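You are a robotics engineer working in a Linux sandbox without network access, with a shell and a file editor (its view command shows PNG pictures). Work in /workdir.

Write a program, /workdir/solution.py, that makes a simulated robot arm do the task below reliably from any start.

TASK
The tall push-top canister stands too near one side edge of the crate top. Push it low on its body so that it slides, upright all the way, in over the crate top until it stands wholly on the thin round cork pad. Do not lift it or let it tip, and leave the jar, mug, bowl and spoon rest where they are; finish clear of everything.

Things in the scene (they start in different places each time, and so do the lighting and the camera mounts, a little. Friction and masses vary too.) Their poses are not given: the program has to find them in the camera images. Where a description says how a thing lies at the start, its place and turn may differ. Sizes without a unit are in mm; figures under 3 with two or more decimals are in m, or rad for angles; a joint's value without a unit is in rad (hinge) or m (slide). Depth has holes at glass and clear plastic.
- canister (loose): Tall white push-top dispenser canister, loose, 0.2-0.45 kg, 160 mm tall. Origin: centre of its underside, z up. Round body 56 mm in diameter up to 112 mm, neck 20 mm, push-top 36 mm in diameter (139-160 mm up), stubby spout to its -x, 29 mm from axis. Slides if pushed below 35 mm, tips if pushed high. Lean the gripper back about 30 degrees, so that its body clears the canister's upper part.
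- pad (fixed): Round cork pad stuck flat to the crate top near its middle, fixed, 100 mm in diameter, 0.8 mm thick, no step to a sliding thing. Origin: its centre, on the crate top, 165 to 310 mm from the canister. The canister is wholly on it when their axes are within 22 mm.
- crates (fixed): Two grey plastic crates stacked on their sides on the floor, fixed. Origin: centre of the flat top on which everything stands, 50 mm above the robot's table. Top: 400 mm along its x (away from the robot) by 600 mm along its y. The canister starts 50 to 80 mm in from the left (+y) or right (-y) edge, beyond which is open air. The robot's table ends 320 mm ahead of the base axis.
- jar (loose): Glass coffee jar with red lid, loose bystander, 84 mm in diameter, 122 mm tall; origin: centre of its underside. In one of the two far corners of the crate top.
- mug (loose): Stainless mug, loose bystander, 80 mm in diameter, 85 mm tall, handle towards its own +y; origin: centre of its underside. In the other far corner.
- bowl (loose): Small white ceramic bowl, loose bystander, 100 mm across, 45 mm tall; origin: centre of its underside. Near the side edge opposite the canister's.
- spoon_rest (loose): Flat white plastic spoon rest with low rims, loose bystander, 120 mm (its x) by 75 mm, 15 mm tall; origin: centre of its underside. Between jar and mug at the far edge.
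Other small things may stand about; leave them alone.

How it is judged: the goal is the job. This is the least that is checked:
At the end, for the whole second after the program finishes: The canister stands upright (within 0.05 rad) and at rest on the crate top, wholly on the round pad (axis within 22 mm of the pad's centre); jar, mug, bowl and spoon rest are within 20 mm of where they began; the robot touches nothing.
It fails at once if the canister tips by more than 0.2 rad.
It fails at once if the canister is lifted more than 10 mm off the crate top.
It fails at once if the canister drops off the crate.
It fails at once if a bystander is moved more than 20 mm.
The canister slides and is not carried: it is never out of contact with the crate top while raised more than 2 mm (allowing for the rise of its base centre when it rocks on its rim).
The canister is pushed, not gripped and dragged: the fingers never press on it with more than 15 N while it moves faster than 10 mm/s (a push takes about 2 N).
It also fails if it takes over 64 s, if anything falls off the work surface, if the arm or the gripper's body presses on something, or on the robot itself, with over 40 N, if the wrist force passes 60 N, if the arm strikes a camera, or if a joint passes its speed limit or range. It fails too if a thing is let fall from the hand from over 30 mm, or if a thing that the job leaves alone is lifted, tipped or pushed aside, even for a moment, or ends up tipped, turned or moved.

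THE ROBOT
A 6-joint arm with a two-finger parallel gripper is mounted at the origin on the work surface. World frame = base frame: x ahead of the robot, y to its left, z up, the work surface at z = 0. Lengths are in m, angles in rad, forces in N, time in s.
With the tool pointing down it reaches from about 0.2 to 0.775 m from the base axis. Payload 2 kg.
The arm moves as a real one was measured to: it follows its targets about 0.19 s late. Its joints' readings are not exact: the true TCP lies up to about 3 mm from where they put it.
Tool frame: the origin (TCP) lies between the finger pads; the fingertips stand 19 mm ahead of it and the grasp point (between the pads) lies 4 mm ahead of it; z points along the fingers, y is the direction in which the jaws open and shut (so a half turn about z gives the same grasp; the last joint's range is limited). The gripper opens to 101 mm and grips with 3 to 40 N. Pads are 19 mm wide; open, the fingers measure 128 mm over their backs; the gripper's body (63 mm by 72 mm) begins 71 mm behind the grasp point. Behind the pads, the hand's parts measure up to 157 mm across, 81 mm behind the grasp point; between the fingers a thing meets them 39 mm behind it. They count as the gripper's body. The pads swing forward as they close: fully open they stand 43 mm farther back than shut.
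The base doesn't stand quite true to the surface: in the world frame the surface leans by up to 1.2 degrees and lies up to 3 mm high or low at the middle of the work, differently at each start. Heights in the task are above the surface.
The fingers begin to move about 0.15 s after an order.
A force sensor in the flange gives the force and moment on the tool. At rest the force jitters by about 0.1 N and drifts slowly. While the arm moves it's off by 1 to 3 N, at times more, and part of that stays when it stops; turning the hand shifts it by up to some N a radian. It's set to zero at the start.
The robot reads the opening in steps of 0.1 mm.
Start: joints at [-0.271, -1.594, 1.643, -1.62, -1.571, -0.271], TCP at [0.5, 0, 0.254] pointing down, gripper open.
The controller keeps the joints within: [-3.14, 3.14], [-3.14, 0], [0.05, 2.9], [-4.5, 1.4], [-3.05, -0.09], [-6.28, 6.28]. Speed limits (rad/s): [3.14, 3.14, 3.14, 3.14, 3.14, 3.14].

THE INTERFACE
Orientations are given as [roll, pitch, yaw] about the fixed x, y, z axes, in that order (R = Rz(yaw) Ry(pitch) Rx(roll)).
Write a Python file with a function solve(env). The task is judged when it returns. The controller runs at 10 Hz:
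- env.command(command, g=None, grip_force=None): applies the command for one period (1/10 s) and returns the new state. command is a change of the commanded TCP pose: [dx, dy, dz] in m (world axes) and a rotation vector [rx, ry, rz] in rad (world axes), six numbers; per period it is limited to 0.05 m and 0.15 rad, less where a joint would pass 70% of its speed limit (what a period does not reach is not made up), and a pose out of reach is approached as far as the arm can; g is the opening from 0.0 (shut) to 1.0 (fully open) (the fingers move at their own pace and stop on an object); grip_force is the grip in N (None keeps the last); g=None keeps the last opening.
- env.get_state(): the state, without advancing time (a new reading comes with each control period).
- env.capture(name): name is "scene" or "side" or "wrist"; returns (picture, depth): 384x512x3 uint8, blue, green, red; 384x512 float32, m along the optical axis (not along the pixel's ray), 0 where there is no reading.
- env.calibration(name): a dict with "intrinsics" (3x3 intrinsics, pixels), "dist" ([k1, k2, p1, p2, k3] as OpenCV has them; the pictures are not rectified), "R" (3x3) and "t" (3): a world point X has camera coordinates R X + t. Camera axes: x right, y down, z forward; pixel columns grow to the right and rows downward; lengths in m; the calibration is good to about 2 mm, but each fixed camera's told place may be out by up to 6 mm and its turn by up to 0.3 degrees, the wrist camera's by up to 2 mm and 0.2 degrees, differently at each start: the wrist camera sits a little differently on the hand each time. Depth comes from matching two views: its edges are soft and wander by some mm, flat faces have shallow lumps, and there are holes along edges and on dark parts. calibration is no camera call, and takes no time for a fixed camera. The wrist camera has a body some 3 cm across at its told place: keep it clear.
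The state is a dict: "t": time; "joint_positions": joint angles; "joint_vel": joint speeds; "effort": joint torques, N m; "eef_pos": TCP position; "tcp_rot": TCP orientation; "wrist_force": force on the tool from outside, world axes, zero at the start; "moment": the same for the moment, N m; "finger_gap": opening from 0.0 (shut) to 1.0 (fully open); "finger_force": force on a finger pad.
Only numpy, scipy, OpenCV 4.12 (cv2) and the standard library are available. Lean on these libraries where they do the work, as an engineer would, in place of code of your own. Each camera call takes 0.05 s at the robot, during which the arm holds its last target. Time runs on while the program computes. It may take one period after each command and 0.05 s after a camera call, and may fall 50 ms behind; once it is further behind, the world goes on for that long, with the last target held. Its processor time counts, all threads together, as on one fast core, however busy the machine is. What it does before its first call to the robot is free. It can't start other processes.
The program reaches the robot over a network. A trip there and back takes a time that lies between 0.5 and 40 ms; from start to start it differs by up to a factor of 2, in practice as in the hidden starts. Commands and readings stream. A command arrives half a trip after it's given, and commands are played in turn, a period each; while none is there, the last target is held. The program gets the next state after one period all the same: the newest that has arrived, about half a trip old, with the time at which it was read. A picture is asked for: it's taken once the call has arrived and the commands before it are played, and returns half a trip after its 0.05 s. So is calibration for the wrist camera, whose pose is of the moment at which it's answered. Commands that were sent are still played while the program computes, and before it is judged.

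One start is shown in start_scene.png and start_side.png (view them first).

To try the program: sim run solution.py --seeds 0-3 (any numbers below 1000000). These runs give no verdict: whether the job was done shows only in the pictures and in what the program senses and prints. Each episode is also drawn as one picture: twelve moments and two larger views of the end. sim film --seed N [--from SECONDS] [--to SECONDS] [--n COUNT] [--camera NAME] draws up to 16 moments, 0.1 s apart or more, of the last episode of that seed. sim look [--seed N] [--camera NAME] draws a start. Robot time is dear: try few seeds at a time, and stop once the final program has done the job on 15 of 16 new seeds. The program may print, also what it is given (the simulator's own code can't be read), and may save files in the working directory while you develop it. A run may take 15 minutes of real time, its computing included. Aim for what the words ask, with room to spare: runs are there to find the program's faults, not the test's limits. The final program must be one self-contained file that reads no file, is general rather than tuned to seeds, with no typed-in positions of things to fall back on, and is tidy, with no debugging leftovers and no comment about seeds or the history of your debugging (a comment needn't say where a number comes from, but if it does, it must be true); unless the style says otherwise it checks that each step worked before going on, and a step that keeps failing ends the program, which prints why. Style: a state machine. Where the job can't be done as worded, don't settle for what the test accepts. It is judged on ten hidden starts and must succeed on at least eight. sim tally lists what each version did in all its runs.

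View /workdir/start_scene.png

View /workdir/start_side.png

```bash
cd /workdir; ls -la; sim --help; sim run --help; sim look --help; sim film --help; python3 -c "import cv2,scipy;print(cv2.__version__,scipy.__version__)"; nproc
```

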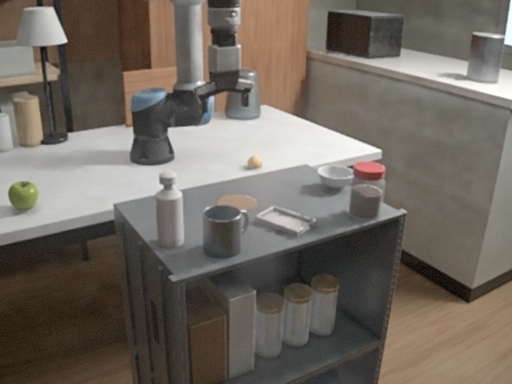

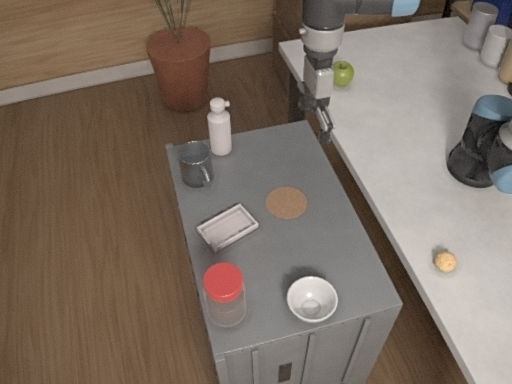

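```text
total 524
drwxr-xr-x  3 agent agent   4096 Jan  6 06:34 .
drwxr-xr-x 23 root  root    4096 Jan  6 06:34 ..
drwxr-xr-x  2 agent agent   4096 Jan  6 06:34 pics
-rw-r--r--  1 agent agent 259328 Jan  1  1970 start_scene.png
-rw-r--r--  1 agent agent 259388 Jan  1  1970 start_side.png
usage: sim [-h] {run,look,film,tally} ...

positional arguments:
  {run,look,film,tally}

options:
  -h, --help            show this help message and exit
usage: sim run [-h] [--seeds SEEDS] [--film] program

positional arguments:
  program

options:
  -h, --help     show this help message and exit
  --seeds SEEDS
  --film
usage: sim look [-h] [--seed SEED] [--camera CAMERA]

options:
  -h, --help       show this help message and exit
  --seed SEED
  --camera CAMERA
usage: sim film [-h] [--seed SEED] [--from START] [--to STOP] [--n N]
                [--camera CAMERA]

options:
  -h, --help       show this help message and exit
  --seed SEED
  --from START
  --to STOP
  --n N
  --camera CAMERA
4.12.0 1.16.1
4
```

```bash
cd /workdir; mkdir -p data; cat > probe.py <<'E'
import numpy as np, pickle, time, os
def solve(env):
    out={}
    s=env.get_state(); print(s); out['state']=s
    for n in ('scene','side','wrist'):
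        out[n]=[env.capture(n) for _ in range(2)], env.calibration(n)
        print(n,out[n][1])
    k=len(os.listdir('/workdir/data'))
    pickle.dump(out,open(f'/workdir/data/p{k}.pkl','wb'))
E
sim run probe.py --seeds 0-1; ls data pics
```

```text
seed 0: ran (1.72 s)
  peaks (forces smoothed over 0.04 s; joint_speed as a share of its limit): {'wrist_N': 0.02, 'joint_speed': 0.0}
  printed:
    {'t': 0.0, 'joint_positions': array([-0.271308, -1.5939  ,  1.643412, -1.6203  , -1.5708  , -0.271308]), 'joint_vel': array([ 6.65100681e-04, -3.87874545e-04, -9.39689636e-04, -4.39964666e-04,
           -6.68544962e-04, -6.96112011e-05]), 'effort': array([-2.46482789e-01, -2.11471648e+01, -2.25037126e+01, -2.44704292e+00,
           -2.90364714e-02,  1.90446990e-02]), 'eef_pos': array([4.99989434e-01, 5.98514524e-06, 2.53987969e-01]), 'tcp_rot': array([3.14159135e+00, 9.00659955e-06, 9.40469924e-12]), 'wrist_force': array([0., 0., 0.]), 'moment': array([-2.94395146e-05, -4.14223376e-04,  2.50568028e-04]), 'finger_force': 0.0, 'finger_gap': 0.9993948412698413}
    scene {'intrinsics': array([[525.43148815,   0.        , 251.16303573],
           [  0.        , 525.43148815, 197.14127865],
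           [  0.        ,   0.        ,   1.        ]]), 'dist': array([-0.14556089,  0.        ,  0.        ,  0.        ,  0.        ]), 'R': array([[ 0.52418115,  0.85150708,  0.01303131],
           [ 0.35901162, -0.2070772 , -0.91007125],
           [-0.77223363,  0.48172059, -0.41424691]]), 't': array([-0.31631703, -0.14793951,  1.75078224])}
    side {'intrinsics': array([[487.86448221,   0.        , 255.29421584],
           [  0.        , 487.86448221, 194.42962303],
           [  0.        ,   0.        ,   1.        ]]), 'dist': array([-0.15026225,  0.        ,  0.        ,  0.        ,  0.        ]), 'R': array([[-0.96809771,  0.24986942,  0.01876408],
           [ 0.17509975,  0.72817119, -0.66265134],
           [-0.17923977, -0.63822566, -0.74869293]]), 't': array([ 0.61756037, -0.03427752,  1.30151206])}
    wrist {'intrinsics': array([[335.16247454,   0.        , 249.09822093],
           [  0.        , 335.16247454, 187.6692392 ],
           [  0.        ,   0.        ,   1.        ]]), 'dist': array([-0.09226316,  0.        ,  0.        ,  0.        ,  0.        ]), 'R': array([[ 2.49606648e-04, -9.99999922e-01, -3.06265681e-04],
           [-9.14361219e-01, -3.52237424e-04,  4.04899293e-01],
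           [-4.04899369e-01,  1.78971906e-04, -9.14361235e-01]]), 't': array([0.01398903, 0.37653085, 0.61334284])}
seed 1: ran (1.72 s)
  peaks (forces smoothed over 0.04 s; joint_speed as a share of its limit): {'wrist_N': 0.02, 'joint_speed': 0.0}
  printed:
    {'t': 0.0, 'joint_positions': array([-0.271296, -1.5939  ,  1.6434  , -1.6203  , -1.5708  , -0.271296]), 'joint_vel': array([-0.00023272,  0.00019383, -0.0009796 ,  0.00010281,  0.00150363,
            0.00092232]), 'effort': array([ -0.08938763, -20.68890638, -22.51243794,  -2.46098969,
             0.05135913,   0.04419664]), 'eef_pos': array([4.99993294e-01, 1.09112891e-05, 2.53993867e-01]), 'tcp_rot': array([ 3.14158813e+00, -2.55450898e-06, -9.69890834e-13]), 'wrist_force': array([0., 0., 0.]), 'moment': array([0.00480108, 0.00320054, 0.0018091 ]), 'finger_force': 0.0, 'finger_gap': 0.9993948412698413}
    scene {'intrinsics': array([[525.43148815,   0.        , 251.16303573],
           [  0.        , 525.43148815, 197.14127865],
           [  0.        ,   0.        ,   1.        ]]), 'dist': array([-0.14556089,  0.        ,  0.        ,  0.        ,  0.        ]), 'R': array([[ 0.53937203,  0.84206278, -0.00284463],
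           [ 0.31995655, -0.20806633, -0.92430309],
           [-0.7789131 ,  0.49763308, -0.38164866]]), 't': array([-0.32933231, -0.13030433,  1.75086332])}
    side {'intrinsics': array([[487.86448221,   0.        , 255.29421584],
           [  0.        , 487.86448221, 194.42962303],
           [  0.        ,   0.        ,   1.        ]]), 'dist': array([-0.15026225,  0.        ,  0.        ,  0.        ,  0.        ]), 'R': array([[-9.58478800e-01,  2.85162233e-01,  9.44400178e-04],
           [ 2.10867273e-01,  7.10982513e-01, -6.70849357e-01],
           [-1.91972352e-01, -6.42795744e-01, -7.41593047e-01]]), 't': array([ 0.60795909, -0.06590057,  1.32848561])}
    wrist {'intrinsics': array([[335.16247454,   0.        , 249.09822093],
           [  0.        , 335.16247454, 187.6692392 ],
           [  0.        ,   0.        ,   1.        ]]), 'dist': array([-0.09226316,  0.        ,  0.        ,  0.        ,  0.        ]), 'R': array([[ 2.49486383e-04, -9.99999922e-01, -3.06199830e-04],
           [-9.14361202e-01, -3.52100803e-04,  4.04899331e-01],
           [-4.04899408e-01,  1.78960374e-04, -9.14361218e-01]]), 't': array([0.01398934, 0.37653013, 0.6133454 ])}
2 run
data:
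p0.pkl
p1.pkl

pics:
```

```bash
cd /workdir; cat > view.py <<'E'
import pickle,sys,cv2,numpy as np
rows=[]
for k in sys.argv[1:]:
    d=pickle.load(open(f'data/p{k}.pkl','rb'))
    r=[];r2=[]
    for n in ('scene','side','wrist'):
        im,de=d[n][0][0]
        r.append(im)
        v=cv2.applyColorMap(np.clip(de/(2 if n!='wrist' else .6)*255,0,255).astype('u1'),cv2.COLORMAP_TURBO); v[de==0]=0
        r2.append(v)
    rows+= [np.hstack(r),np.hstack(r2)]
cv2.imwrite('v.png',np.vstack(rows))
E
python3 view.py 0 1; sim look --seed 2; sim look --seed 3; ls pics . 
```

View /workdir/v.png

```text
picture: /workdir/pics/look_1.png
picture: /workdir/pics/look_2.png
.:
data
pics
probe.py
start_scene.png
start_side.png
v.png
view.py

pics:
look_1.png
look_2.png
```

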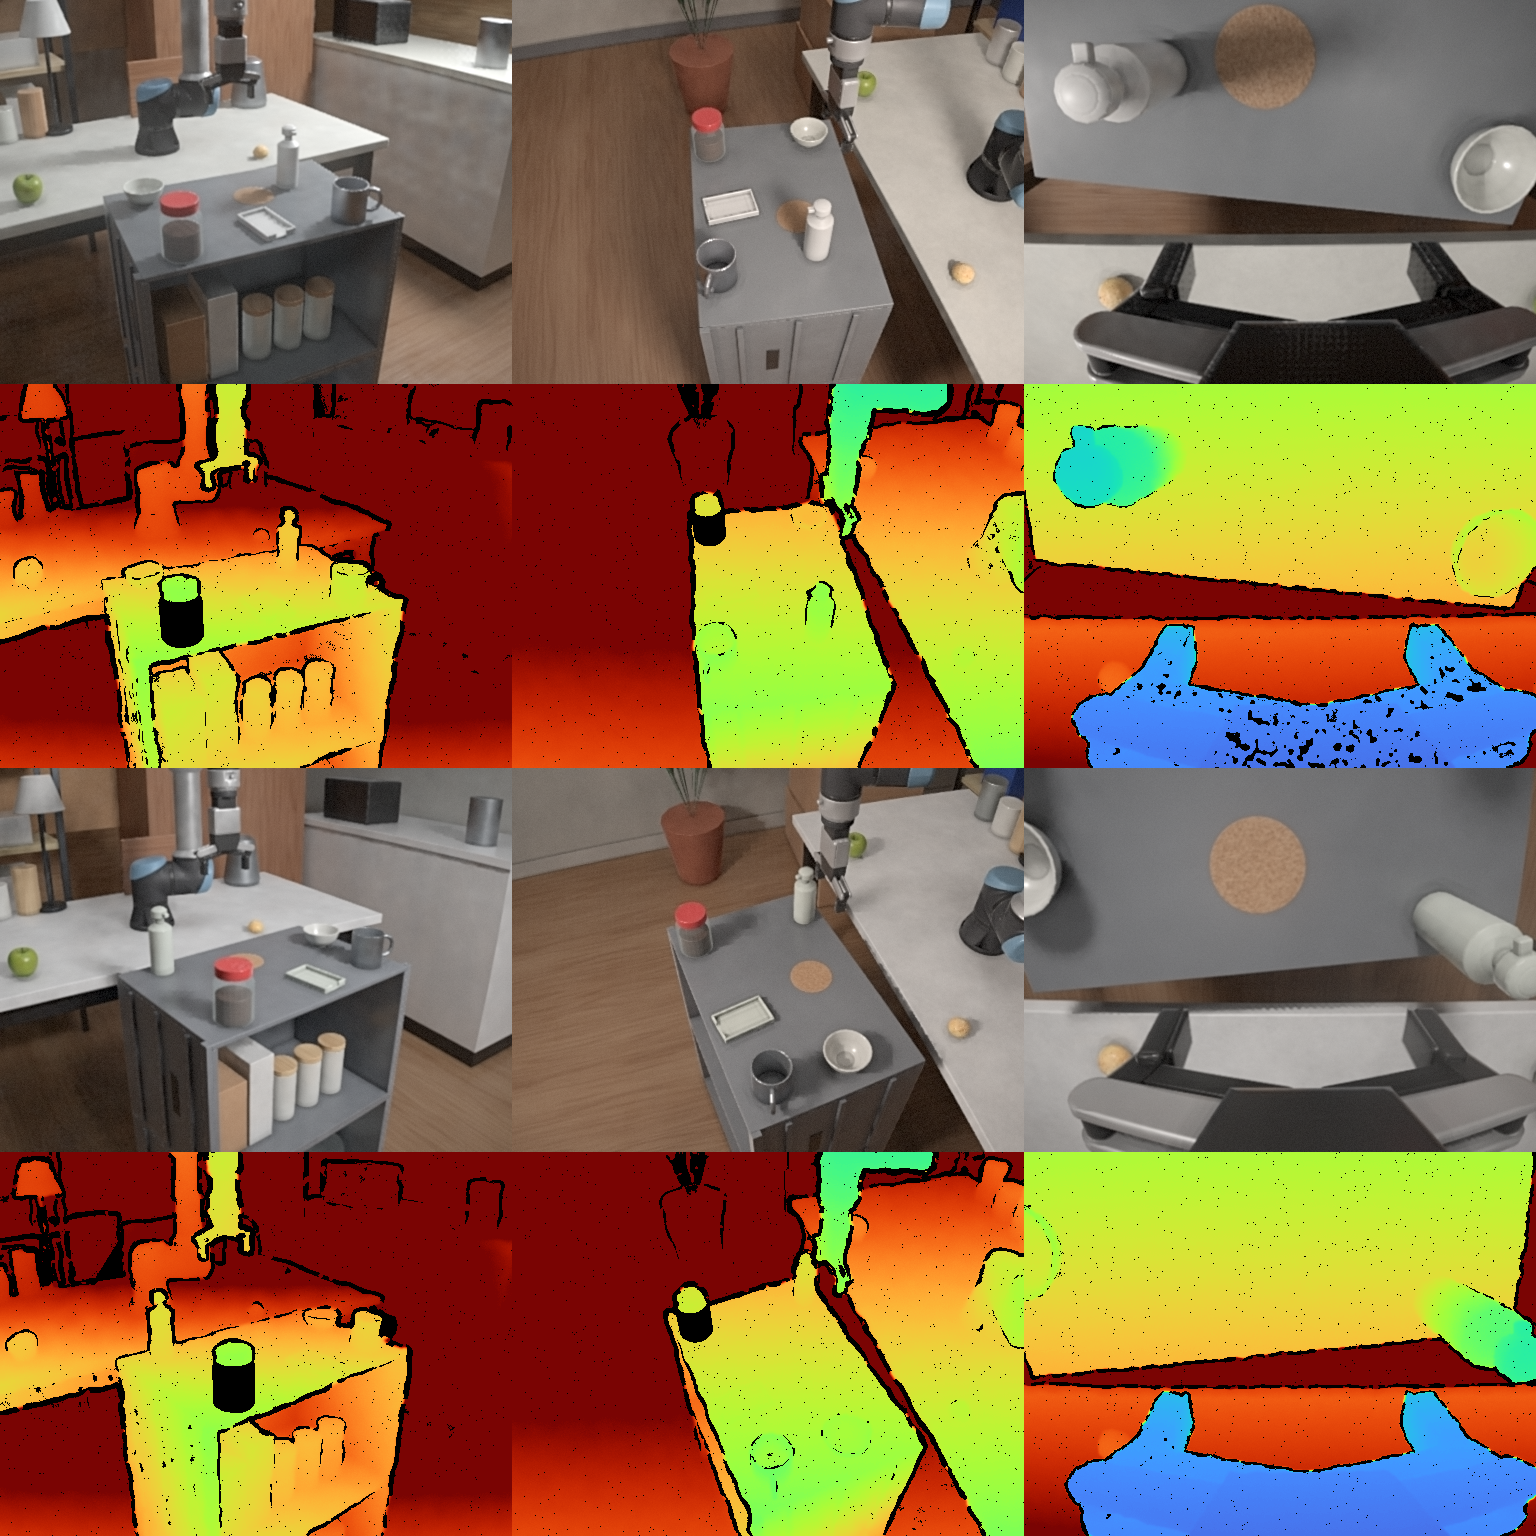

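```bash
cd /workdir; for s in 4 5 6 7 8 9 10 11 12 13 14 15; do sim look --seed $s --camera side; done; python3 -c "
import cv2,numpy as np
im=[cv2.imread(f'pics/look_{i}.png') for i in range(3,15)]
print(im[0].shape)
im=[cv2.resize(i,(512,384)) for i in im]
cv2.imwrite('v.png',np.vstack([np.hstack(im[i:i+4]) for i in (0,4,8)]))"
```

View /workdir/v.png

```text
picture: /workdir/pics/look_3.png
picture: /workdir/pics/look_4.png
picture: /workdir/pics/look_5.png
picture: /workdir/pics/look_6.png
picture: /workdir/pics/look_7.png
picture: /workdir/pics/look_8.png
picture: /workdir/pics/look_9.png
picture: /workdir/pics/look_10.png
picture: /workdir/pics/look_11.png
picture: /workdir/pics/look_12.png
picture: /workdir/pics/look_13.png
picture: /workdir/pics/look_14.png
(384, 512, 3)
```

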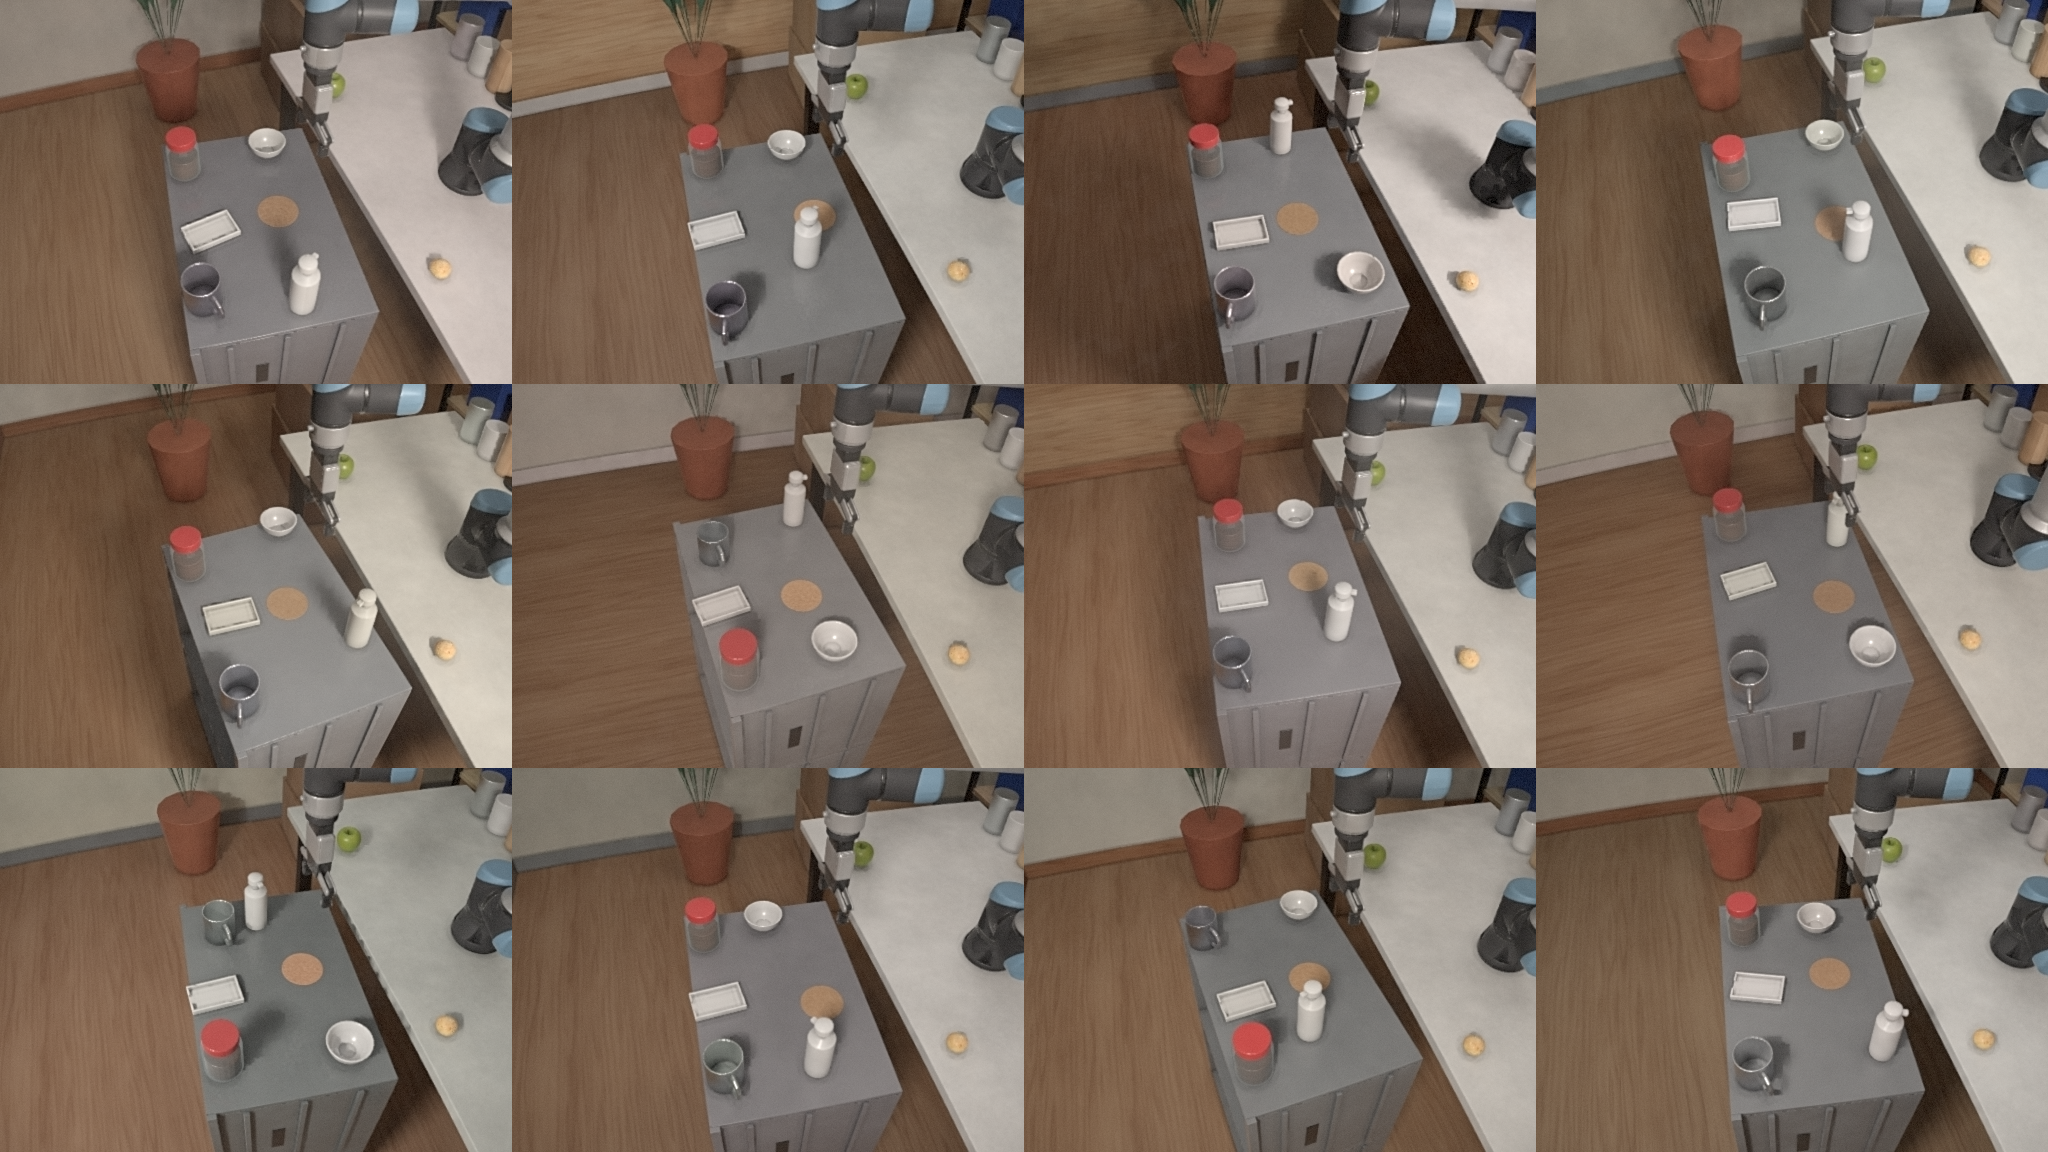

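```bash
cd /workdir; cat > probe.py <<'E'
import numpy as np, pickle, time, os
def solve(env):
    out={}
    def grab(tag,names):
        for n in names:
            out[tag,n]=(env.capture(n), env.calibration(n), env.get_state())
    grab('start',('scene','side','wrist'))
    for i in range(12): s=env.command([0.03/12,0,0.15/12,0,-0.2/12,0],g=0.34)
    for i in range(10):
        s=env.command([0]*6); print(s['t'],s['eef_pos'],s['finger_gap'])
    grab('up',('scene','side','wrist'))
    for i in range(12): s=env.command([0]*6,g=0.0)
    grab('shut',('wrist',))
    k=len(os.listdir('/workdir/data'))
    pickle.dump(out,open(f'/workdir/data/p{k}.pkl','wb'))
E
sim run probe.py --seeds 12; cat > an.py <<'E'
import pickle,cv2,numpy as np
from scipy.spatial.transform import Rotation as Ro
np.set_printoptions(precision=4,suppress=True)
def cloud(de,c):
    v,u=np.mgrid[:384,:512]
    r=cv2.undistortPoints(np.stack([u,v],-1).reshape(-1,1,2).astype('f4'),c['intrinsics'],c['dist']).reshape(384,512,2)
    P=np.dstack([r*de[...,None],de]); return (P-c['t'])@c['R']
d=pickle.load(open('data/p2.pkl','rb'))
cv2.imwrite('v.png',np.vstack([np.hstack([d['up',n][0][0] for n in ('scene','side')]),np.hstack([d[t,'wrist'][0][0] for t in ('up','shut')])]))
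import matplotlib; matplotlib.use('Agg'); import matplotlib.pyplot as plt
f,ax=plt.subplots(3,3,figsize=(16,14))
for j,t in enumerate(('start','up','shut')):
    (im,de),c,s=d[t,'wrist']
    R=Ro.from_euler('xyz',s['tcp_rot']).as_matrix()
    P=((cloud(de,c)-s['eef_pos'])@R)[(de>0)&(de<.22)]*1000
    print(t,(-c['R'].T@c['t']-s['eef_pos'])@R, c['R']@R)
    P=P[P[:,0]<50]
    ax[0,j].scatter(P[:,1],P[:,2],c=P[:,0],s=1); ax[1,j].scatter(P[:,0],P[:,2],c=P[:,1],s=1)
for j,n in enumerate(('scene','side')):
    (im,de),c,s=d['up',n]
    R=Ro.from_euler('xyz',s['tcp_rot']).as_matrix()
    P=((cloud(de,c)-s['eef_pos'])@R)[(de>0)]*1000
    P=P[(abs(P[:,:2])<140).all(1)&(P[:,2]<40)&(P[:,2]>-300)]
    ax[2,j].scatter(P[:,1-j],P[:,2],c=P[:,j],s=4)
for a in ax.flat: a.set_aspect('equal'); a.grid()
plt.tight_layout();plt.savefig('h.png')
E
python3 an.py
```

```text
seed 12: ran (5.26 s)
  peaks (forces smoothed over 0.04 s; joint_speed as a share of its limit): {'wrist_N': 0.67, 'joint_speed': 0.08}
  printed:
    1.525 [ 5.27713002e-01 -5.57813950e-05  3.91639405e-01] 0.34049603174603177
    1.625 [ 5.29150239e-01 -4.29240942e-05  3.99264193e-01] 0.34049603174603177
    1.725 [ 5.29689270e-01 -1.72803589e-05  4.02283537e-01] 0.34049603174603177
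    1.825 [ 5.29885015e-01 -7.49897550e-06  4.03377338e-01] 0.34049603174603177
    1.925 [5.29952728e-01 1.87148350e-06 4.03776445e-01] 0.34049603174603177
    2.025 [5.29979946e-01 4.60755123e-06 4.03917805e-01] 0.34049603174603177
    2.125 [5.29987126e-01 1.03252553e-05 4.03960477e-01] 0.34049603174603177
    2.225 [5.29997652e-01 8.16299333e-07 4.03992601e-01] 0.34049603174603177
    2.325 [5.29995368e-01 1.17922799e-05 4.03990916e-01] 0.34049603174603177
    2.425 [5.29993109e-01 8.53550531e-06 4.03995234e-01] 0.34049603174603177
seed 12 drawn, picture: /workdir/pics/film_3_12.png
1 run
Traceback (most recent call last):
  File "/workdir/an.py", line 10, in <module>
    import matplotlib; matplotlib.use('Agg'); import matplotlib.pyplot as plt
    ^^^^^^^^^^^^^^^^^
ModuleNotFoundError: No module named 'matplotlib'
```

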